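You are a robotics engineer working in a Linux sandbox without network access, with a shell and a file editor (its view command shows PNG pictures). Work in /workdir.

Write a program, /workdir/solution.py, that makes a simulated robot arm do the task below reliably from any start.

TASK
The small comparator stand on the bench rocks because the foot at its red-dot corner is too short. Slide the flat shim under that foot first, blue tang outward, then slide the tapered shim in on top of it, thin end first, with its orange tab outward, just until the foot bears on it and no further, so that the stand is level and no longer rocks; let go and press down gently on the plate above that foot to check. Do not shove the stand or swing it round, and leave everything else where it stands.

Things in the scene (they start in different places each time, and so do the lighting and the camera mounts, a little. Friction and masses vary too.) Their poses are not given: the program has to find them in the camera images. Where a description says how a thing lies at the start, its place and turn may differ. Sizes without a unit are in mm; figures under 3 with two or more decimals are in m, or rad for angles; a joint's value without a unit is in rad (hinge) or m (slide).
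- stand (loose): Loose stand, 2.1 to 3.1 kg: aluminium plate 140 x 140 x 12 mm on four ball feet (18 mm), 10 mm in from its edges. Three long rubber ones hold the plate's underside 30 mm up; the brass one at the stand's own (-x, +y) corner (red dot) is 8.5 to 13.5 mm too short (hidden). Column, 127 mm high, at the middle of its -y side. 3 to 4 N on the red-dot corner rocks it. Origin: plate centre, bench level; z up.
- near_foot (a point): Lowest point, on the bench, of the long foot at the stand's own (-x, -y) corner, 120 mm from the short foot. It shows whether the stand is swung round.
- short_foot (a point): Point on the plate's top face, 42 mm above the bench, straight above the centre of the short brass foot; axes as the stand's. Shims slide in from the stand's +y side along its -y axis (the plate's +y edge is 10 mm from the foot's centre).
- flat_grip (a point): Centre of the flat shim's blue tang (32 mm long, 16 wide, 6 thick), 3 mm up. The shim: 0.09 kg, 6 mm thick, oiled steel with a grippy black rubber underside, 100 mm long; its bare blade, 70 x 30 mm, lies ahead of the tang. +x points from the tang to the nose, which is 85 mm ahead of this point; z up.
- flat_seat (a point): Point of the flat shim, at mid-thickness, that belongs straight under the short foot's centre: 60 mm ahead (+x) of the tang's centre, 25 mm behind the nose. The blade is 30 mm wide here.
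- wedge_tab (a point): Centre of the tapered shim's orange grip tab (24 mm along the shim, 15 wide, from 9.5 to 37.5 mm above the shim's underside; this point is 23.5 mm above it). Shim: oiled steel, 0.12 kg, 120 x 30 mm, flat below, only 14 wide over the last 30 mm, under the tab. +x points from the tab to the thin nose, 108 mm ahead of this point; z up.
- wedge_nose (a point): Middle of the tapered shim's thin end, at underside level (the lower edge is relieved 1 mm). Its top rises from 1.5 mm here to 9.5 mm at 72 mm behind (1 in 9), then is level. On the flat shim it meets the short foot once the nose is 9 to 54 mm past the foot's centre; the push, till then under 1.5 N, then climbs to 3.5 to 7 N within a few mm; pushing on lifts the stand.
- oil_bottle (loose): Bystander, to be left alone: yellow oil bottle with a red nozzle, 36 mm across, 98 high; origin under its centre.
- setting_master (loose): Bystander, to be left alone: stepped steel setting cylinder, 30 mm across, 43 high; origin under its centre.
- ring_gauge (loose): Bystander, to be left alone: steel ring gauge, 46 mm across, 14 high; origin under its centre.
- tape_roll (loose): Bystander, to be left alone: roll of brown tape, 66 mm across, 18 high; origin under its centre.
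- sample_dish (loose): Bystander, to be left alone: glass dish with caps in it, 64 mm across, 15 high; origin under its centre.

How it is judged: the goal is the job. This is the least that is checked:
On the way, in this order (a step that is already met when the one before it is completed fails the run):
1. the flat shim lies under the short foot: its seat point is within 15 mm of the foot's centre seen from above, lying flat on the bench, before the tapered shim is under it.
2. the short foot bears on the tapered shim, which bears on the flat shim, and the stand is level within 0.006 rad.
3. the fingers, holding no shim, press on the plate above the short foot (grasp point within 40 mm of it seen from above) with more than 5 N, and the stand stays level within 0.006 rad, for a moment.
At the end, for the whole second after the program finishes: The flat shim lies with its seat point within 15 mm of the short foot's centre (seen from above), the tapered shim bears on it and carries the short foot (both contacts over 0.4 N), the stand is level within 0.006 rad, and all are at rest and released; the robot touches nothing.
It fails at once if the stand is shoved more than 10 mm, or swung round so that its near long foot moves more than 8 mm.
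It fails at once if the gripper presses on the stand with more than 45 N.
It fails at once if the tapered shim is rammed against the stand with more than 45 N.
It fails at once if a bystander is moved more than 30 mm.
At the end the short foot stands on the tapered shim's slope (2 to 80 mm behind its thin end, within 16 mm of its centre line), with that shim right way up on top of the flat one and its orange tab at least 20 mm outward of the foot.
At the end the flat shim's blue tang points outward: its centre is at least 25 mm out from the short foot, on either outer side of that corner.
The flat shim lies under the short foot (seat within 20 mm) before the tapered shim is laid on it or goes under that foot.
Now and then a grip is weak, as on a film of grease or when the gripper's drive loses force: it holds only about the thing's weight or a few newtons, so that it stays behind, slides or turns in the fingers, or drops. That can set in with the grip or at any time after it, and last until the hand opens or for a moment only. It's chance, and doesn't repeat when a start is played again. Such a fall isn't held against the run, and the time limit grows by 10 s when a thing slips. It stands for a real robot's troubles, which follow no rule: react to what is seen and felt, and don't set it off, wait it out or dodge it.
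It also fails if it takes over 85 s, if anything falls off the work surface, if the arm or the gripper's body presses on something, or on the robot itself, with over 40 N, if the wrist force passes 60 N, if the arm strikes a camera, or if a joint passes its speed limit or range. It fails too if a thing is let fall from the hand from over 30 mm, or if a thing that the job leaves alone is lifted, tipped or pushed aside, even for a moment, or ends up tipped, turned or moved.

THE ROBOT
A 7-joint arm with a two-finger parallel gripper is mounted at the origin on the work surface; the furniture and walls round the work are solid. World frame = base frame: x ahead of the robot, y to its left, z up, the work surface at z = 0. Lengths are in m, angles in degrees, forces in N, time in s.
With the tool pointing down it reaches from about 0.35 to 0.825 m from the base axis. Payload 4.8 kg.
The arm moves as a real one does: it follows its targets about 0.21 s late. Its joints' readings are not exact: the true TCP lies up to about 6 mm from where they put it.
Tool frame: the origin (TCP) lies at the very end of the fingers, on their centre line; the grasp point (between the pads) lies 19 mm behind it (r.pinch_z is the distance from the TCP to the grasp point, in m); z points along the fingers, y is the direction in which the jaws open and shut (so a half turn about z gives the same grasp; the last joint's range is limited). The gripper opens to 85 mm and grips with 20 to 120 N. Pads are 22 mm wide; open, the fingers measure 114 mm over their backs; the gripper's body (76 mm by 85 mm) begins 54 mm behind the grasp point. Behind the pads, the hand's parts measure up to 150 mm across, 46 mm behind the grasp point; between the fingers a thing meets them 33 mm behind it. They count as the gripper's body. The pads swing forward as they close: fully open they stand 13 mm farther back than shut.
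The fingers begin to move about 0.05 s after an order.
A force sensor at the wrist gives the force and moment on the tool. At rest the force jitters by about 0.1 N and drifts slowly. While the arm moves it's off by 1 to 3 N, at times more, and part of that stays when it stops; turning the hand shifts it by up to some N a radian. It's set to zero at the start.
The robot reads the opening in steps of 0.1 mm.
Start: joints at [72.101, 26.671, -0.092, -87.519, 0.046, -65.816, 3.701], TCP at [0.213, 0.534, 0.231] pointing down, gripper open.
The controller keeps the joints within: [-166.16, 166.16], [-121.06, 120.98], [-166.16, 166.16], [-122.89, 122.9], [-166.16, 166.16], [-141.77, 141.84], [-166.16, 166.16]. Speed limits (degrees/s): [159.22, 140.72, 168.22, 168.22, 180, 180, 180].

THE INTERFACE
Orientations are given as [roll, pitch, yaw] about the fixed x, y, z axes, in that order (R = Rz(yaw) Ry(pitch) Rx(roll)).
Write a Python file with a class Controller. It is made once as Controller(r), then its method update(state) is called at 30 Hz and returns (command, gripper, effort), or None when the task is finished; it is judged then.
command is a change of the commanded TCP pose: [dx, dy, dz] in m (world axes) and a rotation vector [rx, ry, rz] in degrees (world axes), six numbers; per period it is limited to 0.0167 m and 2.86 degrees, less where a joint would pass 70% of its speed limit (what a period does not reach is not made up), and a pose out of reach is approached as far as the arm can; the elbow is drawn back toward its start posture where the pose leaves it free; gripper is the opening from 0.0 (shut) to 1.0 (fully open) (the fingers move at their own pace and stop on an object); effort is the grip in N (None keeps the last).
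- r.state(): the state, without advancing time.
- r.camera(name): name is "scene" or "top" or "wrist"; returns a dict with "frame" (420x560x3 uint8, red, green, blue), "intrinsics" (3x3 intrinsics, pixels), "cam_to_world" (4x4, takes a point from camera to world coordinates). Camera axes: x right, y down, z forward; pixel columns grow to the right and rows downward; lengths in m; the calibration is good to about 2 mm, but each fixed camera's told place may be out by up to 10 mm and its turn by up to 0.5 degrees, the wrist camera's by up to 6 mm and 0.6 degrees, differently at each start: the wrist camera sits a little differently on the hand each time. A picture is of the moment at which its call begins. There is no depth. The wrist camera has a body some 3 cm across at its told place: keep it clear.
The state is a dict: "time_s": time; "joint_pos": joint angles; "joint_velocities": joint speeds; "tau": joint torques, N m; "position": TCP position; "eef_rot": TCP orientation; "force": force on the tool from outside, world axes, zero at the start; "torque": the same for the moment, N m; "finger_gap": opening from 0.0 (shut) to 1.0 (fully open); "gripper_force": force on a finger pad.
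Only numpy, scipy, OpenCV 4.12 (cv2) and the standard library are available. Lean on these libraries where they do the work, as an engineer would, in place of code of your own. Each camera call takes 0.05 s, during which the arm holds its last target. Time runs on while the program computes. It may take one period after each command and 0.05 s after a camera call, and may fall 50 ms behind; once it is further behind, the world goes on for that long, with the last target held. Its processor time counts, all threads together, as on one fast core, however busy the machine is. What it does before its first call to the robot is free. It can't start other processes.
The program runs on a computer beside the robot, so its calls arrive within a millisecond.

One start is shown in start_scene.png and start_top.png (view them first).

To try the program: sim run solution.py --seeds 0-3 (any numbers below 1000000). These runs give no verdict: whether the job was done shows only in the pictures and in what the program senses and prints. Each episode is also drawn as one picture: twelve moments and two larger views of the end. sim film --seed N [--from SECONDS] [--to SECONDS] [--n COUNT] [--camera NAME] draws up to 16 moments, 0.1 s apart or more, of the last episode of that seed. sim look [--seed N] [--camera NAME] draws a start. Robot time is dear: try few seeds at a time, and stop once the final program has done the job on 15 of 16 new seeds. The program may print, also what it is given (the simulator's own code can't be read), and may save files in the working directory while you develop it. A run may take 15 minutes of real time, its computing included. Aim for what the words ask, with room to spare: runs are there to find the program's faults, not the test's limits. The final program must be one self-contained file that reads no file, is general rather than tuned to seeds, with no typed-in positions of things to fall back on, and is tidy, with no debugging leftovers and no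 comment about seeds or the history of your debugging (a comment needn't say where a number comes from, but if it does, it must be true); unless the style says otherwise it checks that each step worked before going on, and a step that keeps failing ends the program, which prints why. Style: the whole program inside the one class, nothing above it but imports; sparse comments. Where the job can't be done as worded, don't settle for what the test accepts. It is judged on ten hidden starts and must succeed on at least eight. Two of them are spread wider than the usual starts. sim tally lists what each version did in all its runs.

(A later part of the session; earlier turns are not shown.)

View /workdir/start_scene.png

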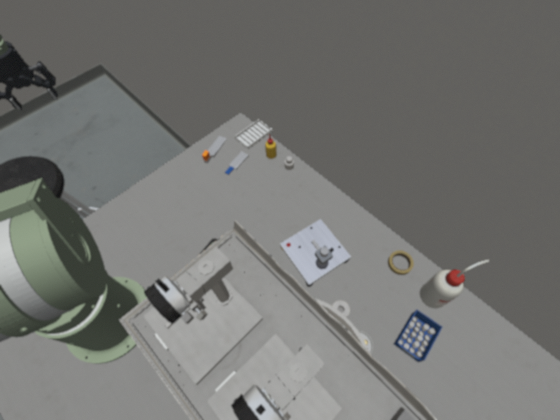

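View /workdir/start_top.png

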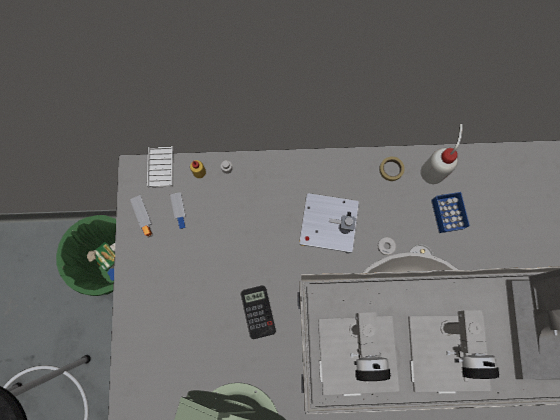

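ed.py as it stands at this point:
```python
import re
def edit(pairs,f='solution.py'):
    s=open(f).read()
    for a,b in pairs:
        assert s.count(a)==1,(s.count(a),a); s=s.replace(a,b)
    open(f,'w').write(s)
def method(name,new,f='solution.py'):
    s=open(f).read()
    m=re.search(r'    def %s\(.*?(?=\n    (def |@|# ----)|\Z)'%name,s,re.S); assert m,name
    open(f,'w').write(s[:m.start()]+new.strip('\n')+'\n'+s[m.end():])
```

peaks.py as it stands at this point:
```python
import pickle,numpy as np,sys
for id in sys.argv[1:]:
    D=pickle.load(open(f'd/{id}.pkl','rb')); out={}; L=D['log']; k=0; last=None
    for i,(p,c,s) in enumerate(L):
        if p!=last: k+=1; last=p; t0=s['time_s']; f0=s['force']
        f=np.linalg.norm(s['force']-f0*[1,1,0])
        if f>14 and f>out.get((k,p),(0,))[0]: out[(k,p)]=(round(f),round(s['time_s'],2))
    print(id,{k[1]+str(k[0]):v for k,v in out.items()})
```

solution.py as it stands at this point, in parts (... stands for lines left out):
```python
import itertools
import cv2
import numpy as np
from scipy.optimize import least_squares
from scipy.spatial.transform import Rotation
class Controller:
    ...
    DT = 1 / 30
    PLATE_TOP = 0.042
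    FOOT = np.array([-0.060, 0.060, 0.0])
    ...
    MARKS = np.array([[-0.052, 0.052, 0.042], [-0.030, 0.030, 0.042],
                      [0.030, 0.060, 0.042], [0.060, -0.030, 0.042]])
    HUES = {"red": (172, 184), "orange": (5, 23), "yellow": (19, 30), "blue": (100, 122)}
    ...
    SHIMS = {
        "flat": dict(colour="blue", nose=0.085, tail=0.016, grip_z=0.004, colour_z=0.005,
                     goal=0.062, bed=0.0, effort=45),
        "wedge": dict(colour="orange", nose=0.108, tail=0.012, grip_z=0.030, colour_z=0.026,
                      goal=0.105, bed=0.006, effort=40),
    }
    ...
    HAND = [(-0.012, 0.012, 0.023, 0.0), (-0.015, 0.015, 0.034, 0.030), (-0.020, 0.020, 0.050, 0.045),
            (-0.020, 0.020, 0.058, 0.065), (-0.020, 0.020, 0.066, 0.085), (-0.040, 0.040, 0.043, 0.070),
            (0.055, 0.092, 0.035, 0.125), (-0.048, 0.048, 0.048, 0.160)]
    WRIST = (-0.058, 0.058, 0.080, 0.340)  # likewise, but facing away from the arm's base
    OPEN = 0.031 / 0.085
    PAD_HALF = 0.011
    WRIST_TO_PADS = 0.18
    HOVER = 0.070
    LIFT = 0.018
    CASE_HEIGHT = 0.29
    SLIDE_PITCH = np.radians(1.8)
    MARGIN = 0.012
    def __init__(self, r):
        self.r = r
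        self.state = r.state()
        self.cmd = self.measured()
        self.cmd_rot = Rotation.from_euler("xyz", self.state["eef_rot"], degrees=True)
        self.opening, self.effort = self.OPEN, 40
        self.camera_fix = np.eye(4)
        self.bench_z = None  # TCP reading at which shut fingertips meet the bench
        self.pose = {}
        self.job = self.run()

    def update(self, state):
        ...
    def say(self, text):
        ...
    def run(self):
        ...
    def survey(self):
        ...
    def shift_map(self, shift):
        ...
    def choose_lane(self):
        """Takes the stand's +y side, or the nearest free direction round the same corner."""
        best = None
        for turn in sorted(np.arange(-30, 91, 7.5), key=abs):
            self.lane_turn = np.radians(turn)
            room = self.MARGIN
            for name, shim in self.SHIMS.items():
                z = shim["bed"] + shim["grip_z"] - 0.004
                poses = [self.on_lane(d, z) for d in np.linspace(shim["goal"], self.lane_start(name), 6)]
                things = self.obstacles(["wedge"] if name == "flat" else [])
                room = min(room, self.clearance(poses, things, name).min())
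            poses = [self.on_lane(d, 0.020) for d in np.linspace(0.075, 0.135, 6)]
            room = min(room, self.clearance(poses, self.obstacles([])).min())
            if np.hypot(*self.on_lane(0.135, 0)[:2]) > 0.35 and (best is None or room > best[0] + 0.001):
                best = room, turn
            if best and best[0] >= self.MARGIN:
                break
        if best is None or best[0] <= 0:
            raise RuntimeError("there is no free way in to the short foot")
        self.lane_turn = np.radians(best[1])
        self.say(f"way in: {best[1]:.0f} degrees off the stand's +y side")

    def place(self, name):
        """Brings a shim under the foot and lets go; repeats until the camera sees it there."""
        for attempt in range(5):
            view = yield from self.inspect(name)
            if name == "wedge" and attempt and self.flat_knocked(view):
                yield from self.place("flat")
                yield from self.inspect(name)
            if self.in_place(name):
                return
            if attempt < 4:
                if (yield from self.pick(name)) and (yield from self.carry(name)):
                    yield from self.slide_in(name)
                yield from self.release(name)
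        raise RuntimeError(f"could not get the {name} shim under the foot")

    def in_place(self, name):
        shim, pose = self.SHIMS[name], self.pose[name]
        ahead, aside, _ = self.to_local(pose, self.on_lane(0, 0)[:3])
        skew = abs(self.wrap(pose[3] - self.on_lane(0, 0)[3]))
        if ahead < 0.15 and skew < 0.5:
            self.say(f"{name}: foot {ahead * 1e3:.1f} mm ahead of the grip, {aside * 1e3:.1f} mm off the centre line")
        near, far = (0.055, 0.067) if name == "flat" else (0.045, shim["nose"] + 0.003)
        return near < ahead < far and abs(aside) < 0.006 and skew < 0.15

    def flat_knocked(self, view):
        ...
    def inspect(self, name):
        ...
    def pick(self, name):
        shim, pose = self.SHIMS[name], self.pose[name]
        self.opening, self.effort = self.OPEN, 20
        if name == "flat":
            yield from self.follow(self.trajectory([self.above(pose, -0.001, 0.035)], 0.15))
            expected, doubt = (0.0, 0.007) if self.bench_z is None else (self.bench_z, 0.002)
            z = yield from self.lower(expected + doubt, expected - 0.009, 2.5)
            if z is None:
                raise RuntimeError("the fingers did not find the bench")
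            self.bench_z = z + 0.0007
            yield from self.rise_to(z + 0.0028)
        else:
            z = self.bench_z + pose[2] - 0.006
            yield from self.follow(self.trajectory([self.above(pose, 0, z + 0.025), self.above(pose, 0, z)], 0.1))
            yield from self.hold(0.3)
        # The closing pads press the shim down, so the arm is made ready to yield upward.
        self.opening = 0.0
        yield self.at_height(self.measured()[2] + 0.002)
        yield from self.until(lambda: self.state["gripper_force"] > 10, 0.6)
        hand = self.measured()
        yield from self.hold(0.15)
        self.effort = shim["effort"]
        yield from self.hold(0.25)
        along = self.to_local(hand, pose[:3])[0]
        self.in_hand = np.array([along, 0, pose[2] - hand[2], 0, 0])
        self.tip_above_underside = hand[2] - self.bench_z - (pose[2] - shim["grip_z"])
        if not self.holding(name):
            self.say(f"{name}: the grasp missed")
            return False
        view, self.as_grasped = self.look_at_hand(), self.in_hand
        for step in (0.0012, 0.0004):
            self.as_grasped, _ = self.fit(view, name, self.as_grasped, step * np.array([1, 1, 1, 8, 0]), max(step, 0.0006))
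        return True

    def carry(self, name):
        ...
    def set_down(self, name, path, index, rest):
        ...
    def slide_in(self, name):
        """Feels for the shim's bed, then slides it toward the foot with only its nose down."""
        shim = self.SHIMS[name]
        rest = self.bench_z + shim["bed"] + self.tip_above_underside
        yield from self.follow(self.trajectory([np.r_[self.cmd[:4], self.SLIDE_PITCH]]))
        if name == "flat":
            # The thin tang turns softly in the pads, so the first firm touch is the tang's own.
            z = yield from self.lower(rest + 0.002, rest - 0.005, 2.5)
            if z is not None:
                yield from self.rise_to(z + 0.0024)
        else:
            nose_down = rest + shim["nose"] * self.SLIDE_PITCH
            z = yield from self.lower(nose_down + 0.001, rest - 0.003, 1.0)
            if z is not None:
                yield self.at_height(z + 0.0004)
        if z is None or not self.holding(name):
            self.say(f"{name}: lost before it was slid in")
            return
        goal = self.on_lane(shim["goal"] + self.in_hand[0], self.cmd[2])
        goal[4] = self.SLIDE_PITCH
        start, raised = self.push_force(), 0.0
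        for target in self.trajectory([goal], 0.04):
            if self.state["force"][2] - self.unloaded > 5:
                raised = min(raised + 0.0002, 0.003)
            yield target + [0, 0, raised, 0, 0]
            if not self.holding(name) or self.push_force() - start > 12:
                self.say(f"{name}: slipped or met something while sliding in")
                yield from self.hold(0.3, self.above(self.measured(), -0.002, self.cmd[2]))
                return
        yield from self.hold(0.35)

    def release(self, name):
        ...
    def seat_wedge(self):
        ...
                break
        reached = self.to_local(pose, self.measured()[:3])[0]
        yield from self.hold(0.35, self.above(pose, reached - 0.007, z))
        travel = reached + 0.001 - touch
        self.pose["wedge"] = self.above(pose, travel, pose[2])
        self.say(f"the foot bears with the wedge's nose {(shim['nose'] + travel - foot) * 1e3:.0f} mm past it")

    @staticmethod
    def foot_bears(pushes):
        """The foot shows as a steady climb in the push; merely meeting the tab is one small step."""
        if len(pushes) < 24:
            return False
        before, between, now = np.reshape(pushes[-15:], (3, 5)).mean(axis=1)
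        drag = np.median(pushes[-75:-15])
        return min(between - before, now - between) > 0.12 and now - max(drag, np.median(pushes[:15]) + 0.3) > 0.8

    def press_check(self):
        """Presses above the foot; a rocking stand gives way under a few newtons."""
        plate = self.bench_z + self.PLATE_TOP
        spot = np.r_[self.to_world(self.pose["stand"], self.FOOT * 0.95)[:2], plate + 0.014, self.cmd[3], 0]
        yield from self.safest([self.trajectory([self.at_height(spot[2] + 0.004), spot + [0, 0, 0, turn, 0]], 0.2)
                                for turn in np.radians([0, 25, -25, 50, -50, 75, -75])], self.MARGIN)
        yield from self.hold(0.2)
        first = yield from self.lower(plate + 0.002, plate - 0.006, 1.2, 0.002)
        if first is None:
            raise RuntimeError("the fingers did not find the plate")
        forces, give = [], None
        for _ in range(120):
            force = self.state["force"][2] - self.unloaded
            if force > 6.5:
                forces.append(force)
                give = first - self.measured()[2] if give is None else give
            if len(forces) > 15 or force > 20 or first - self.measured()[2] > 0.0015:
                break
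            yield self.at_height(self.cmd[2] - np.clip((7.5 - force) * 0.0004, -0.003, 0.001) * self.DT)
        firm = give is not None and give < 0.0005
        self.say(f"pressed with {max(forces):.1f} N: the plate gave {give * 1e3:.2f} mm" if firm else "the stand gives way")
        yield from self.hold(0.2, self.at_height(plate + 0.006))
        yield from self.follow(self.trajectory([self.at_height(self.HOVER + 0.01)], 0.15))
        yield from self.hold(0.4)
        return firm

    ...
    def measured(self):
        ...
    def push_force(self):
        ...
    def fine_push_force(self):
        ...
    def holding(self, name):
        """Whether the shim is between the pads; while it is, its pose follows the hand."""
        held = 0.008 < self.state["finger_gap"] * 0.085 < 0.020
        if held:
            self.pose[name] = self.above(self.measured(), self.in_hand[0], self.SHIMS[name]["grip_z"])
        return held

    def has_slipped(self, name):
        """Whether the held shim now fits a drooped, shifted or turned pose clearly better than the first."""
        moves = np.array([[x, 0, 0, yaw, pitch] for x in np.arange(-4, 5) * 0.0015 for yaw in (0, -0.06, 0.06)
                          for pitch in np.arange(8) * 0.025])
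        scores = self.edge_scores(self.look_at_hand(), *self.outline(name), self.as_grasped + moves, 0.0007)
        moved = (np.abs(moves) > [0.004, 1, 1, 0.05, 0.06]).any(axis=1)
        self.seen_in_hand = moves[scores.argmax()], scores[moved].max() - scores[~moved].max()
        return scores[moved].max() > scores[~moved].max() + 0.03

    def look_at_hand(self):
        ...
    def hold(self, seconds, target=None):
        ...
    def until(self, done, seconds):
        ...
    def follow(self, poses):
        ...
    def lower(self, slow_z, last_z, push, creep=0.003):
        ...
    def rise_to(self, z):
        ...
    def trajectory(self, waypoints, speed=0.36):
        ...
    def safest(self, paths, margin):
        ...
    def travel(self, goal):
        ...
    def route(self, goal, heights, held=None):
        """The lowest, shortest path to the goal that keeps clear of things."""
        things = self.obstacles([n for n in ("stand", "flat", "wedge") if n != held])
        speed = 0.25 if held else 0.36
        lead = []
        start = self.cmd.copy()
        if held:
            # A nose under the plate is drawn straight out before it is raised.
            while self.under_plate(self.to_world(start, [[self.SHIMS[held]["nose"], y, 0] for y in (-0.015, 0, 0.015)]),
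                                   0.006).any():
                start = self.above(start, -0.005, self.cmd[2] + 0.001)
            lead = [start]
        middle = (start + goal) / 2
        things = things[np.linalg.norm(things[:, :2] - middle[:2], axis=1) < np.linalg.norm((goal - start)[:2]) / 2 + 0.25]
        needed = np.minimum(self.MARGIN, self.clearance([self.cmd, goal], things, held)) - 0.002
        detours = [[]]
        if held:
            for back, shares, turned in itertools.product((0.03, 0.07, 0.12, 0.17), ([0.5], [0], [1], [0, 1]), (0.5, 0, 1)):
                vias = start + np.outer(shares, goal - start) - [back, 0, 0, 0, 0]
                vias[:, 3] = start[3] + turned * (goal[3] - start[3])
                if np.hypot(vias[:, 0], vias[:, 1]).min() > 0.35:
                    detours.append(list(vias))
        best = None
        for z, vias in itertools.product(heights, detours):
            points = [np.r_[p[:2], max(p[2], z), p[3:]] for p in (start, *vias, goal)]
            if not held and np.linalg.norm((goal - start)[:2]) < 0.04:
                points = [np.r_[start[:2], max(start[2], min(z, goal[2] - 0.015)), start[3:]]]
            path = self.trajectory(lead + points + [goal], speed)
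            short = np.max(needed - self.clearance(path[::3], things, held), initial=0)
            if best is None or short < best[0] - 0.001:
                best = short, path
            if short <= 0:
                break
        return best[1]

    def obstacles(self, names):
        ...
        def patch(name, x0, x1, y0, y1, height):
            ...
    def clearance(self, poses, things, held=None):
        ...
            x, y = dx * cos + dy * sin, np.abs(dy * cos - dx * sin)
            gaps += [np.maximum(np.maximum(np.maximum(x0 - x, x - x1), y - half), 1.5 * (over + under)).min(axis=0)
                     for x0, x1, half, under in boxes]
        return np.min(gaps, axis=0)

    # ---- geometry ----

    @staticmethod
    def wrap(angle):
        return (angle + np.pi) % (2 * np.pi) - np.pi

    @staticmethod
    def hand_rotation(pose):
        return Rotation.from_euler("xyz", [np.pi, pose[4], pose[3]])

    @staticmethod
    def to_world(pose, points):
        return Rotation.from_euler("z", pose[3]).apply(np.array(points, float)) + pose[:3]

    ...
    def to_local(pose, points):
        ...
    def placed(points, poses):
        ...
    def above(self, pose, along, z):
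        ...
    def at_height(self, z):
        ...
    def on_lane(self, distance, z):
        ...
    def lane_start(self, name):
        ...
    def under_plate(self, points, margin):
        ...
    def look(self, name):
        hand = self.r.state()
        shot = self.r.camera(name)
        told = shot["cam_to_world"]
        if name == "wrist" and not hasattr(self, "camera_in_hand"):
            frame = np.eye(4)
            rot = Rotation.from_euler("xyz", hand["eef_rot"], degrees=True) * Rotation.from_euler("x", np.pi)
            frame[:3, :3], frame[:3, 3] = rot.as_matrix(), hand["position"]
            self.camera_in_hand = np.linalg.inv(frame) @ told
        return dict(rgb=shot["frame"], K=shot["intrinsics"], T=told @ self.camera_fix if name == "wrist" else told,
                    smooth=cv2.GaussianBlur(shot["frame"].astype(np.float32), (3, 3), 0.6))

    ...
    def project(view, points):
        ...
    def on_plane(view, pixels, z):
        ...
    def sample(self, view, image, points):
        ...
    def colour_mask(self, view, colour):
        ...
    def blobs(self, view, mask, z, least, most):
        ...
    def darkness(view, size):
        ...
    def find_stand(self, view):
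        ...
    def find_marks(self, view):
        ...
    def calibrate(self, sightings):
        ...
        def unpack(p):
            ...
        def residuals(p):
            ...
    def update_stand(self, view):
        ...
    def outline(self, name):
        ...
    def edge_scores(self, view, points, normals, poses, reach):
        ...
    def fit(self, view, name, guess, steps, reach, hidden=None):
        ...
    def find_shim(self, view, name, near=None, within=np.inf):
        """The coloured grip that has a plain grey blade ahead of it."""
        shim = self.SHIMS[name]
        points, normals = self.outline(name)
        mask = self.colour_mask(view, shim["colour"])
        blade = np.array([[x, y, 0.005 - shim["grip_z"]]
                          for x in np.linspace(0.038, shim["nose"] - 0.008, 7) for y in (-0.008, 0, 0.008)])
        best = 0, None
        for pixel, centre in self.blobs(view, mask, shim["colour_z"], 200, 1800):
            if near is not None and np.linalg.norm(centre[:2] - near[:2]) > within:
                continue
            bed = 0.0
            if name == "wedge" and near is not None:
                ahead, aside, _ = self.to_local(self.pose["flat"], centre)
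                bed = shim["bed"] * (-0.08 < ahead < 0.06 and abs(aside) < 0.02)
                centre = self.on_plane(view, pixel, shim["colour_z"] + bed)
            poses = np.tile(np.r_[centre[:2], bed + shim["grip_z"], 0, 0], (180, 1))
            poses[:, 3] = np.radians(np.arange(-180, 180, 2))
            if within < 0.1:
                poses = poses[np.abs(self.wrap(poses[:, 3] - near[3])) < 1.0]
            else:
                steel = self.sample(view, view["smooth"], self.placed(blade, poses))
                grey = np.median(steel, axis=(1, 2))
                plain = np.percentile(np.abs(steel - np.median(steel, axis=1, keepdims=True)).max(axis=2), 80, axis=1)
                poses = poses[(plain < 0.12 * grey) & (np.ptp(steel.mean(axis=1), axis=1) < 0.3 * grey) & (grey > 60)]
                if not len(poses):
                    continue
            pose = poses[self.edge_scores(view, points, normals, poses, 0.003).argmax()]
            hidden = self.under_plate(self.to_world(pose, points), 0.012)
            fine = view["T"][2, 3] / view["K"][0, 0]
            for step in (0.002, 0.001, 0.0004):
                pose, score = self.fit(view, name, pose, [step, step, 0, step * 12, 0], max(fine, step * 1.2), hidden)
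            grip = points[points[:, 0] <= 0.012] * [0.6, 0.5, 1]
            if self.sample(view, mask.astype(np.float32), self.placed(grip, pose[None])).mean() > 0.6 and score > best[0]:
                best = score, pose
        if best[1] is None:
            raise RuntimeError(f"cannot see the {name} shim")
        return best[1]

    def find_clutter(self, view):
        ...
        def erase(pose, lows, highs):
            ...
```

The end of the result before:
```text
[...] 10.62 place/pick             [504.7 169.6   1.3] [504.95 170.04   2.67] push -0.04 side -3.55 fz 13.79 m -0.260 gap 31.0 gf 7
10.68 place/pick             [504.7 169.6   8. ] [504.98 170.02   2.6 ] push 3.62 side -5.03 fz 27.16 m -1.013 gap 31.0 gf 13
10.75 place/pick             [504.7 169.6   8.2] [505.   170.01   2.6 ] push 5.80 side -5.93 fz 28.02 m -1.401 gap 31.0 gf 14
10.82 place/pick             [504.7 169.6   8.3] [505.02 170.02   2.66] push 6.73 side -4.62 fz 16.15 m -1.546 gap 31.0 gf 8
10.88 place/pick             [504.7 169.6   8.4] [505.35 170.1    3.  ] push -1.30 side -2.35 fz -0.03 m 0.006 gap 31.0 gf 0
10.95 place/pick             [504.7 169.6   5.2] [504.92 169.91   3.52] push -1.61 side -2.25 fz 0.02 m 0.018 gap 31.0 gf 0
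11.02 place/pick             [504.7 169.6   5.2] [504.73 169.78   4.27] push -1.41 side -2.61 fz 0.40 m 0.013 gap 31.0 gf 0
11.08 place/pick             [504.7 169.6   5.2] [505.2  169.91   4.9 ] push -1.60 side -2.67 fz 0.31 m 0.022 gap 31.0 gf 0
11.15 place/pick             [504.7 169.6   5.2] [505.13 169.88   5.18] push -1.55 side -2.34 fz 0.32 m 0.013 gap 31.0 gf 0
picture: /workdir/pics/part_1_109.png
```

```bash
cd /workdir; python3 - <<'E'
from ed import *
edit([('''        view, self.as_grasped = self.look_at_hand(), self.in_hand
        for step in (0.0012, 0.0004):
            self.as_grasped, _ = self.fit(view, name, self.as_grasped, step * np.array([1, 1, 1, 8, 0]), max(step, 0.0006))
        return True
''','''        # A dropped wedge may have lain tilted on the flat shim, so its pitch in the hand is measured too.
        view, self.as_grasped = self.look_at_hand(), self.in_hand
        spread = np.array([1, 1, 1, 8, 30 if name == "wedge" else 0])
        for step in (0.002, 0.001, 0.0004):
            self.as_grasped, _ = self.fit(view, name, self.as_grasped, step * spread, max(step, 0.0006))
        if abs(self.as_grasped[4]) > 0.035:
            self.in_hand[4] = self.as_grasped[4]
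        return True
'''),
("        yield from self.follow(self.trajectory([np.r_[self.cmd[:4], self.SLIDE_PITCH]]))\n","        pitch = self.SLIDE_PITCH - self.in_hand[4]\n        yield from self.follow(self.trajectory([np.r_[self.cmd[:4], pitch]]))\n"),
("        goal[4] = self.SLIDE_PITCH\n","        goal[4] = pitch\n"),
('''            if z is not None:
                yield from self.rise_to(z + 0.0024)
''','''            if z is not None and self.holding(name):
                yield from self.rise_to(z + 0.0024)
'''),
('''            z = yield from self.lower(nose_down + 0.001, rest - 0.003, 1.0)
            if z is not None:
                yield self.at_height(z + 0.0004)
        if z is None or not self.holding(name):
            self.say(f"{name}: lost before it was slid in")
''','''            z = yield from self.lower(nose_down + 0.001, rest - 0.002, 1.0)
            # In a weak grip the wedge settles on the flat shim without being felt.
            z = rest + 0.001 if z is None else z + 0.0004
            yield self.at_height(z)
        if z is None or not self.holding(name):
            self.say(f"{name}: lost before it was slid in")
'''),
("(-0.08 < ahead < 0.06 and","(-0.050 < ahead < 0.06 and"),
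('''        if ahead < 0.15 and skew < 0.5:
            self.say(f"{name}: foot {ahead * 1e3:.1f} mm ahead of the grip, {aside * 1e3:.1f} mm off the centre line")
''',''),
('''            if self.in_place(name):
                return
''','''            if self.in_place(name):
                ahead, aside, _ = self.to_local(self.pose[name], self.on_lane(0, 0)[:3]) * 1e3
                self.say(f"{name}: in place, the foot {ahead:.1f} mm ahead of its grip and {aside:.1f} mm aside")
                return
'''),
("if np.hypot(*self.on_lane(0.135, 0)[:2]) > 0.35 and (best","if self.reachable(self.on_lane(0.135, 0)) and self.reachable(self.on_lane(0, 0)) and (best"),
("best[0] <= 0:","best[0] < -0.003:"),
("if np.hypot(vias[:, 0], vias[:, 1]).min() > 0.35:","if all(map(self.reachable, vias)):"),
('''        yield from self.safest([self.trajectory([self.at_height(spot[2] + 0.004), spot + [0, 0, 0, turn, 0]], 0.2)
                                for turn in np.radians([0, 25, -25, 50, -50, 75, -75])], self.MARGIN)
''','''        spots = filter(self.reachable, [spot + [0, 0, 0, turn, 0] for turn in np.radians([0, 25, -25, 50, -50, 75])])
        yield from self.safest([self.trajectory([self.at_height(spot[2] + 0.004), s], 0.2) for s in spots], self.MARGIN)
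'''),
("    @staticmethod\n    def hand_rotation",'''    @staticmethod
    def reachable(pose):
        """Not too near the base, and within the last joint's range."""
        return np.hypot(*pose[:2]) > 0.35 and abs(np.arctan2(pose[1], pose[0]) - pose[3]) < np.radians(158)

    @staticmethod
    def hand_rotation'''),
('''        hand = self.r.state()
        shot = self.r.camera(name)
        told = shot["cam_to_world"]
        if name == "wrist" and not hasattr(self, "camera_in_hand"):
            frame = np.eye(4)
            rot = Rotation.from_euler("xyz", hand["eef_rot"], degrees=True) * Rotation.from_euler("x", np.pi)
            frame[:3, :3], frame[:3, 3] = rot.as_matrix(), hand["position"]
            self.camera_in_hand = np.linalg.inv(frame) @ told
''','''        shot = self.r.camera(name)
        told = shot["cam_to_world"]
'''),
('''        self.camera_fix = np.eye(4)
        self.bench_z = None  # TCP reading at which shut fingertips meet the bench
        self.pose = {}
''','''        hand = np.eye(4)  # x toward the camera, z up
        hand[:3, :3], hand[:3, 3] = (self.cmd_rot * Rotation.from_euler("x", np.pi)).as_matrix(), self.cmd[:3]
        self.camera_in_hand = np.linalg.inv(hand) @ r.camera("wrist")["cam_to_world"]
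        self.camera_fix = np.eye(4)
        self.pose = {}
        self.clutter = None
        self.lane_turn = 0.0
        self.bench_z = None  # TCP reading at which shut fingertips meet the bench
        self.unloaded = 0.0  # upward force reading before the last touch
        self.in_hand = self.as_grasped = self.tip_above_underside = None
'''),
])
s=open('devtail.py').read()
s=s.replace("    def has_slipped(","""    def pick(s,n):
        ok=yield from super().pick(n)
        if ok: print('   grasp',n,((s.as_grasped-s.in_hand*[1,1,1,1,0])*1e3).round(1))
        return ok
    def run(s):
        yield from super().run()
        yield from s.audit()
    def audit(s):
        print('   task time',round(s.state['time_s'],1))
        st=s.pose['stand'].copy(); yield from s.inspect('wedge'); w=s.pose['wedge']
        print('   final: nose past',round(108-s.to_local(w,s.on_lane(0,0)[:3])[0]*1e3,1),'aside',round(s.to_local(w,s.on_lane(0,0)[:3])[1]*1e3,1),'skew',round(np.degrees(w[3]-s.on_lane(0,0)[3]),1))
        yield from s.follow(s.trajectory([s.at_height(.2),np.r_[.25,.5,.23,s.cmd[3]*.5,0]],.42)); yield from s.hold(.2); s.look('top')
    def has_slipped(""")
open('devtail.py','w').write(s)
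E
cat > faulttail.py <<'E'

_Dev=Controller
class Controller(_Dev):
    done=()
    def carry(s,n):
        g=super().carry(n)
        if n in s.done: return (yield from g)
        s.done+=(n,)
        if n=='wedge':
            ok=yield from g
            if ok:
                yield from s.hold(.4); s.holding(n); print('   INJECT wedge drop at lane start'); s.opening=s.OPEN; yield from s.hold(.4)
            return False
        for i,t in enumerate(g):
            yield t
            if i==40:
                print('   INJECT flat drop + lost track'); s.opening=s.OPEN; yield from s.hold(.5); s.pose[n][1]+=.06; return False
        return False
    def seat_wedge(s):
        if 'seat' not in s.done:
            s.done+=('seat',); print('   INJECT no seating'); s.opening=0; return
        yield from super().seat_wedge()
E
cat solution.py devtail.py faulttail.py | sed 's/^        yield from s.audit()//' > dev.py; sim run dev.py --seeds 13,21 | tee o.txt; python3 peaks.py $(awk '/ id /{print $2}' o.txt)
```

```text
seed 13: ran (77.18 s)
  peaks (forces smoothed over 0.04 s; joint_speed as a share of its limit): {'wrist_N': 18.08, 'joint_speed': 0.39}
  printed:
    id 03ac6714
    fix [-2.3 -1.6  7.2] [4, 4] stand [ 0.635 -0.204  0.    -0.018  0.   ]
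      6.0 s  way in: 0 degrees off the stand's +y side
       grasp flat [-1.4  0.  -3.8 -3.2  0. ]
       INJECT flat drop + lost track
       grasp flat [-0.6  0.  -3.2 -4.8  0. ]
     32.2 s  flat: in place, the foot 61.1 mm ahead of its grip and -0.1 mm aside
       grasp wedge [ -2.4  -0.6  -5.6   0.  -60. ]
       INJECT wedge drop at lane start
       grasp wedge [  -2.8   -1.    -5.8   19.2 -174. ]
     47.5 s  wedge: in place, the foot 107.7 mm ahead of its grip and -0.6 mm aside
       INJECT no seating
     53.7 s  the stand gives way
     56.2 s  wedge: in place, the foot 107.9 mm ahead of its grip and -0.6 mm aside
     69.7 s  the foot bears with the wedge's nose 49 mm past it
     74.7 s  pressed with 8.7 N: the plate gave 0.15 mm
     75.9 s  done: the stand is firm
seed 21: ran (83.68 s, 0.06 s of it while the program computed)
  peaks (forces smoothed over 0.04 s; joint_speed as a share of its limit): {'wrist_N': 17.58, 'joint_speed': 0.38}
  printed:
    id 03aaa556
    fix [-0.1  0.6  6.1] [4, 4] stand [ 0.587 -0.238  0.    -0.201  0.   ]
      6.1 s  way in: 0 degrees off the stand's +y side
       grasp flat [ -1.4   0.   -4.  -12.8   0. ]
       INJECT flat drop + lost track
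       grasp flat [-1.   0.4 -3.2 -9.6  0. ]
     32.9 s  flat: in place, the foot 61.7 mm ahead of its grip and -1.2 mm aside
       grasp wedge [ -1.4  -0.4  -4.8  -1.6 -42. ]
       INJECT wedge drop at lane start
       grasp wedge [  -5.4    0.    -2.4    8.  -102. ]
       grasp wedge [ -0.4  -0.4   0.6   6.4 -42. ]
     59.0 s  wedge: in place, the foot 106.2 mm ahead of its grip and -0.4 mm aside
       INJECT no seating
     65.4 s  the stand gives way
     67.9 s  wedge: in place, the foot 106.1 mm ahead of its grip and -0.6 mm aside
     76.0 s  the foot bears with the wedge's nose 25 mm past it
     81.2 s  pressed with 8.9 N: the plate gave 0.15 mm
     82.4 s  done: the stand is firm
seed 13 drawn, picture: /workdir/pics/film_54_13.png
seed 21 drawn, picture: /workdir/pics/film_54_21.png
2 run
03ac6714 {'run/place3': (22, 27.9)}
03aaa556 {'run/place3': (22, 28.65)}
```

```bash
cd /workdir; cat > pitch.py <<'E'
import pickle,numpy as np,cv2,glob
from solution import Controller
np.set_printoptions(suppress=True,linewidth=200)
c=Controller.__new__(Controller); I=[]
for f in glob.glob('d/03*.pkl'):
    D=pickle.load(open(f,'rb')); T=np.array([l[2]['time_s'] for l in D['log']]); P=D['pics']
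    for k,(t,n,v,poses,hand) in enumerate(P):
        i=min(np.searchsorted(T,t),len(T)-1)
        if n=='wrist' and ('pick' in D['log'][i][0] or ('place' in D['log'][i][0] and f[2:10] in('03ac6714','03aaa556'))) and .02<hand[2]<.04 and 10<D['log'][i][2]['finger_gap']*85<18 and P[k-1][4][2]>.06:
            out=[]
            for (tt,_,vv,pp,hh),inh in ((P[k-1],0),(P[k],1)):
                v=dict(vv,smooth=cv2.GaussianBlur(vv['rgb'].astype(np.float32),(3,3),.6))
                p=np.r_[hand[:2],.030+(inh*.001),hand[3],0]
                for step in (.002,.001,.0004): p,s=c.fit(v,'wedge',p,step*np.array([1,1,0,8,30]),max(step,.0007))
                out.append(round(p[4]*1e3))
            print(f[2:10],round(t,1),out)
            if out[0]<-50: I+=[P[k-1][2]['rgb'],P[k][2]['rgb']]
if I: cv2.imwrite('m.png',np.hstack([i[:,150:450,::-1] for i in I[:6]]))
E
python3 pitch.py
```

View /workdir/m.png

```text
039fdc1d 26.7 [12, 30]
03b1fae4 30.2 [0, 0]
03a60b4b 26.5 [12, 42]
03a62aef 43.5 [0, -18]
03a74ce8 26.7 [6, -12]
03ac6714 36.1 [6, 0]
03ac6714 42.6 [-90, -108]
03a2822f 35.0 [0, 12]
03a2822f 40.2 [0, 12]
03b18bb0 24.9 [18, -12]
03a7adb9 30.3 [30, 18]
03a7adb9 35.2 [12, 0]
03aaa556 37.4 [6, 0]
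03aaa556 44.7 [-78, -114]
03aaa556 52.2 [-90, -120]
03a71038 26.4 [12, 0]
03ac01c2 25.8 [0, 0]
03a9ae76 43.2 [0, 0]
03bc4d04 27.7 [0, 18]
03bc4d04 33.8 [12, 18]
03bc4d04 38.9 [12, 18]
```

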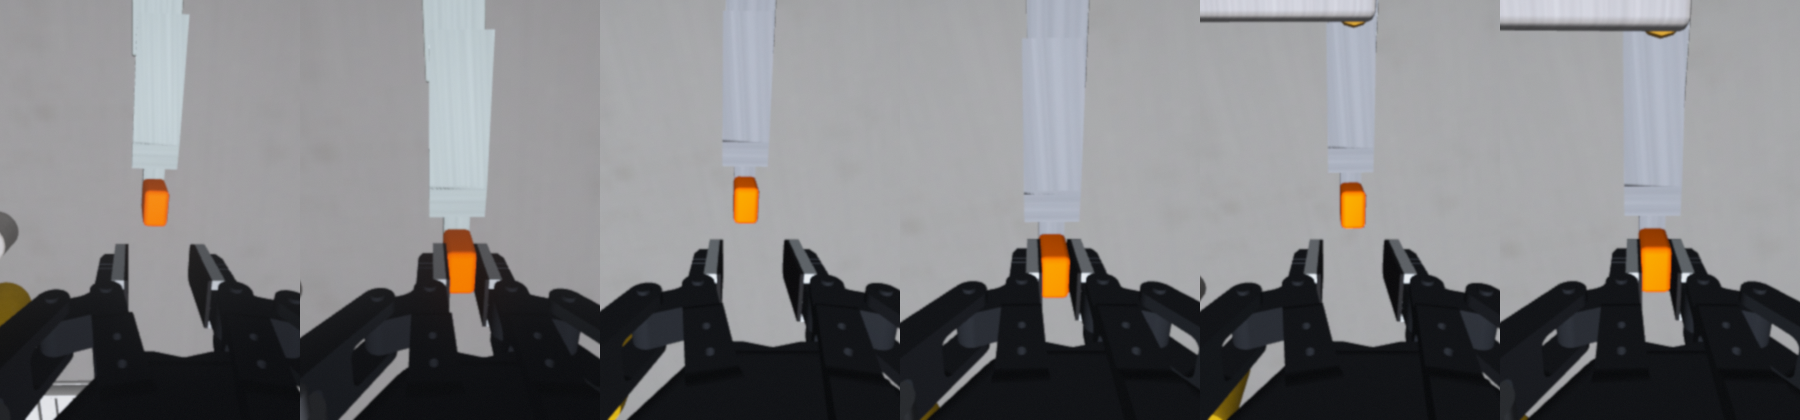

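```bash
cd /workdir; python3 - <<'E'
from ed import *
edit([('''        # A dropped wedge may have lain tilted on the flat shim, so its pitch in the hand is measured too.
        view, self.as_grasped = self.look_at_hand(), self.in_hand
        spread = np.array([1, 1, 1, 8, 30 if name == "wedge" else 0])
        for step in (0.002, 0.001, 0.0004):
            self.as_grasped, _ = self.fit(view, name, self.as_grasped, step * spread, max(step, 0.0006))
        if abs(self.as_grasped[4]) > 0.035:
            self.in_hand[4] = self.as_grasped[4]
''','''        view, self.as_grasped = self.look_at_hand(), self.in_hand
        for step in (0.0015, 0.0005):
            self.as_grasped, _ = self.fit(view, name, self.as_grasped, step * np.array([1, 1, 1, 8, 0]), max(step, 0.0006))
'''),
("pose[2] - hand[2], 0, 0])","pose[2] - hand[2], 0, pose[4] if pose[4] < -0.04 else 0])"),
('''            bed = 0.0
            if name == "wedge" and near is not None:
                ahead, aside, _ = self.to_local(self.pose["flat"], centre)
                bed = shim["bed"] * (-0.050 < ahead < 0.06 and abs(aside) < 0.02)
''','''            bed, may_tilt = 0.0, False
            if name == "wedge" and near is not None:
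                # Close to the flat shim, the wedge lies either on it or tilted against it.
                ahead, aside, _ = self.to_local(self.pose["flat"], centre)
                bed = shim["bed"] * (-0.050 < ahead < 0.06 and abs(aside) < 0.02)
                may_tilt = not bed and np.hypot(ahead - 0.03, aside) < 0.16
'''),
('''                pose, score = self.fit(view, name, pose, [step, step, 0, step * 12, 0], max(fine, step * 1.2), hidden)
''','''                steps = step * np.array([1, 1, 0, 12, 30 * may_tilt])
                pose, score = self.fit(view, name, pose, steps, max(fine, step * 1.2), hidden)
'''),
])
s=open('faulttail.py').read()
s=s.replace("    done=()","    done=('flat','seat')")
open('faulttail.py','w').write(s)
E
cat > audit.py <<'E'
import pickle,sys,cv2,numpy as np
I=[]
for id in sys.argv[1:]:
    P=[p for p in pickle.load(open(f'd/{id}.pkl','rb'))['pics']]; T=[p[2]['rgb'] for p in P if p[1]=='top']; W=[p[2]['rgb'] for p in P if p[1]=='wrist'][-1]
    d=np.clip(cv2.GaussianBlur(cv2.absdiff(T[0],T[-1]),(3,3),0).astype(int)*5,0,255).astype(np.uint8)
    row=np.hstack([T[-1][120:320,110:470],d[120:320,110:470],W[40:240,190:410]])[:,:,::-1].copy(); cv2.putText(row,id,(5,15),0,.5,(0,255,255)); I.append(row)
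I+=[I[0]*0]*(len(I)%2); cv2.imwrite('m.png',np.vstack([np.hstack(I[i:i+2]) for i in range(0,len(I),2)]))
E
cat solution.py devtail.py faulttail.py > dev.py; sim run dev.py --seeds 21,7,58,31 | tee o.txt; python3 peaks.py $(awk '/ id /{print $2}' o.txt); python3 audit.py $(awk '/ id /{print $2}' o.txt)
```

View /workdir/m.png

```text
seed 21: ran (61.75 s)
  peaks (forces smoothed over 0.04 s; joint_speed as a share of its limit): {'wrist_N': 15.32, 'joint_speed': 0.38}
  printed:
    id 03aaa556
    fix [-0.1  0.6  6.1] [4, 4] stand [ 0.587 -0.238  0.    -0.201  0.   ]
      6.1 s  way in: 0 degrees off the stand's +y side
       grasp flat [ -1.    0.5  -3.5 -20.    0. ]
     23.1 s  flat: in place, the foot 61.8 mm ahead of its grip and -1.1 mm aside
       grasp wedge [ 0.  0. -2. -8.  0.]
       INJECT wedge drop at lane start
       grasp wedge [ -0.5   0.   -1.    4.  -72. ]
     41.4 s  wedge: in place, the foot 105.7 mm ahead of its grip and -0.8 mm aside
     49.4 s  the foot bears with the wedge's nose 24 mm past it
     54.5 s  pressed with 9.0 N: the plate gave 0.15 mm
     55.8 s  done: the stand is firm
       task time 55.8
       final: nose past 25.3 aside -0.4 skew 0.1
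seed 7: ran (66.45 s)
  peaks (forces smoothed over 0.04 s; joint_speed as a share of its limit): {'wrist_N': 12.96, 'joint_speed': 0.39}
  printed:
    id 03a56d3f
    fix [ 2.3 -1.6  5.1] [4, 4] stand [ 0.531 -0.252  0.    -0.565  0.   ]
      6.0 s  way in: -15 degrees off the stand's +y side
       grasp flat [ -1.5   0.   -3.5 -16.    0. ]
     25.9 s  flat: in place, the foot 62.4 mm ahead of its grip and -2.5 mm aside
       grasp wedge [ 0.  -1.  -1.5  4.   0. ]
       INJECT wedge drop at lane start
       grasp wedge [  0.  -1.  -1.  16. -72.]
     46.9 s  wedge: in place, the foot 105.6 mm ahead of its grip and 0.1 mm aside
     53.7 s  the foot bears with the wedge's nose 19 mm past it
     59.1 s  pressed with 9.3 N: the plate gave 0.18 mm
     60.3 s  done: the stand is firm
       task time 60.3
       final: nose past 19.9 aside -0.3 skew 0.5
seed 58: ran (62.45 s)
  peaks (forces smoothed over 0.04 s; joint_speed as a share of its limit): {'wrist_N': 13.0, 'joint_speed': 0.39}
  printed:
    id 03ab64ea
    fix [2.6 1.1 4.5] [4, 4] stand [ 0.557 -0.033  0.     0.214  0.   ]
      5.3 s  way in: 0 degrees off the stand's +y side
       grasp flat [-1.  -0.5 -4.   8.   0. ]
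     21.8 s  flat: in place, the foot 63.5 mm ahead of its grip and -1.7 mm aside
       grasp wedge [-0.5 -0.5 -2.   4.   0. ]
       INJECT wedge drop at lane start
       grasp wedge [  0.   0.  -1.   4. -78.]
     39.3 s  wedge: in place, the foot 105.8 mm ahead of its grip and -2.1 mm aside
     51.0 s  the foot bears with the wedge's nose 43 mm past it
     56.0 s  pressed with 9.9 N: the plate gave 0.14 mm
     57.2 s  done: the stand is firm
       task time 57.2
       final: nose past 43.6 aside -2.2 skew 1.3
seed 31: ran (63.72 s)
  peaks (forces smoothed over 0.04 s; joint_speed as a share of its limit): {'wrist_N': 26.55, 'joint_speed': 0.37}
  printed:
    id 03bad279
    fix [-4.2  1.3  5.2] [4, 4] stand [ 0.595 -0.203  0.     0.155  0.   ]
      6.0 s  way in: 22 degrees off the stand's +y side
       grasp flat [-0.5  0.  -2.5 -4.   0. ]
     22.8 s  flat: in place, the foot 61.9 mm ahead of its grip and -0.3 mm aside
       grasp wedge [ 0.   0.  -1.5 -4.   0. ]
       INJECT wedge drop at lane start
       grasp wedge [  0.    0.5  -1.  -12.  -72. ]
     41.2 s  wedge: in place, the foot 105.7 mm ahead of its grip and 0.1 mm aside
     51.4 s  the foot bears with the wedge's nose 35 mm past it
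     56.7 s  pressed with 13.2 N: the plate gave 0.15 mm
     57.9 s  done: the stand is firm
       task time 57.9
       final: nose past 36.7 aside 1.3 skew -1.6
seed 7 drawn, picture: /workdir/pics/film_58_7.png
seed 21 drawn, picture: /workdir/pics/film_58_21.png
seed 31 drawn, picture: /workdir/pics/film_58_31.png
seed 58 drawn, picture: /workdir/pics/film_58_58.png
4 run
03aaa556 {'run/place3': (16, 11.87)}
03a56d3f {}
03ab64ea {'run/place3': (14, 10.9)}
03bad279 {'run/place3': (28, 12.07), 'run/press_check5': (15, 56.75)}
```

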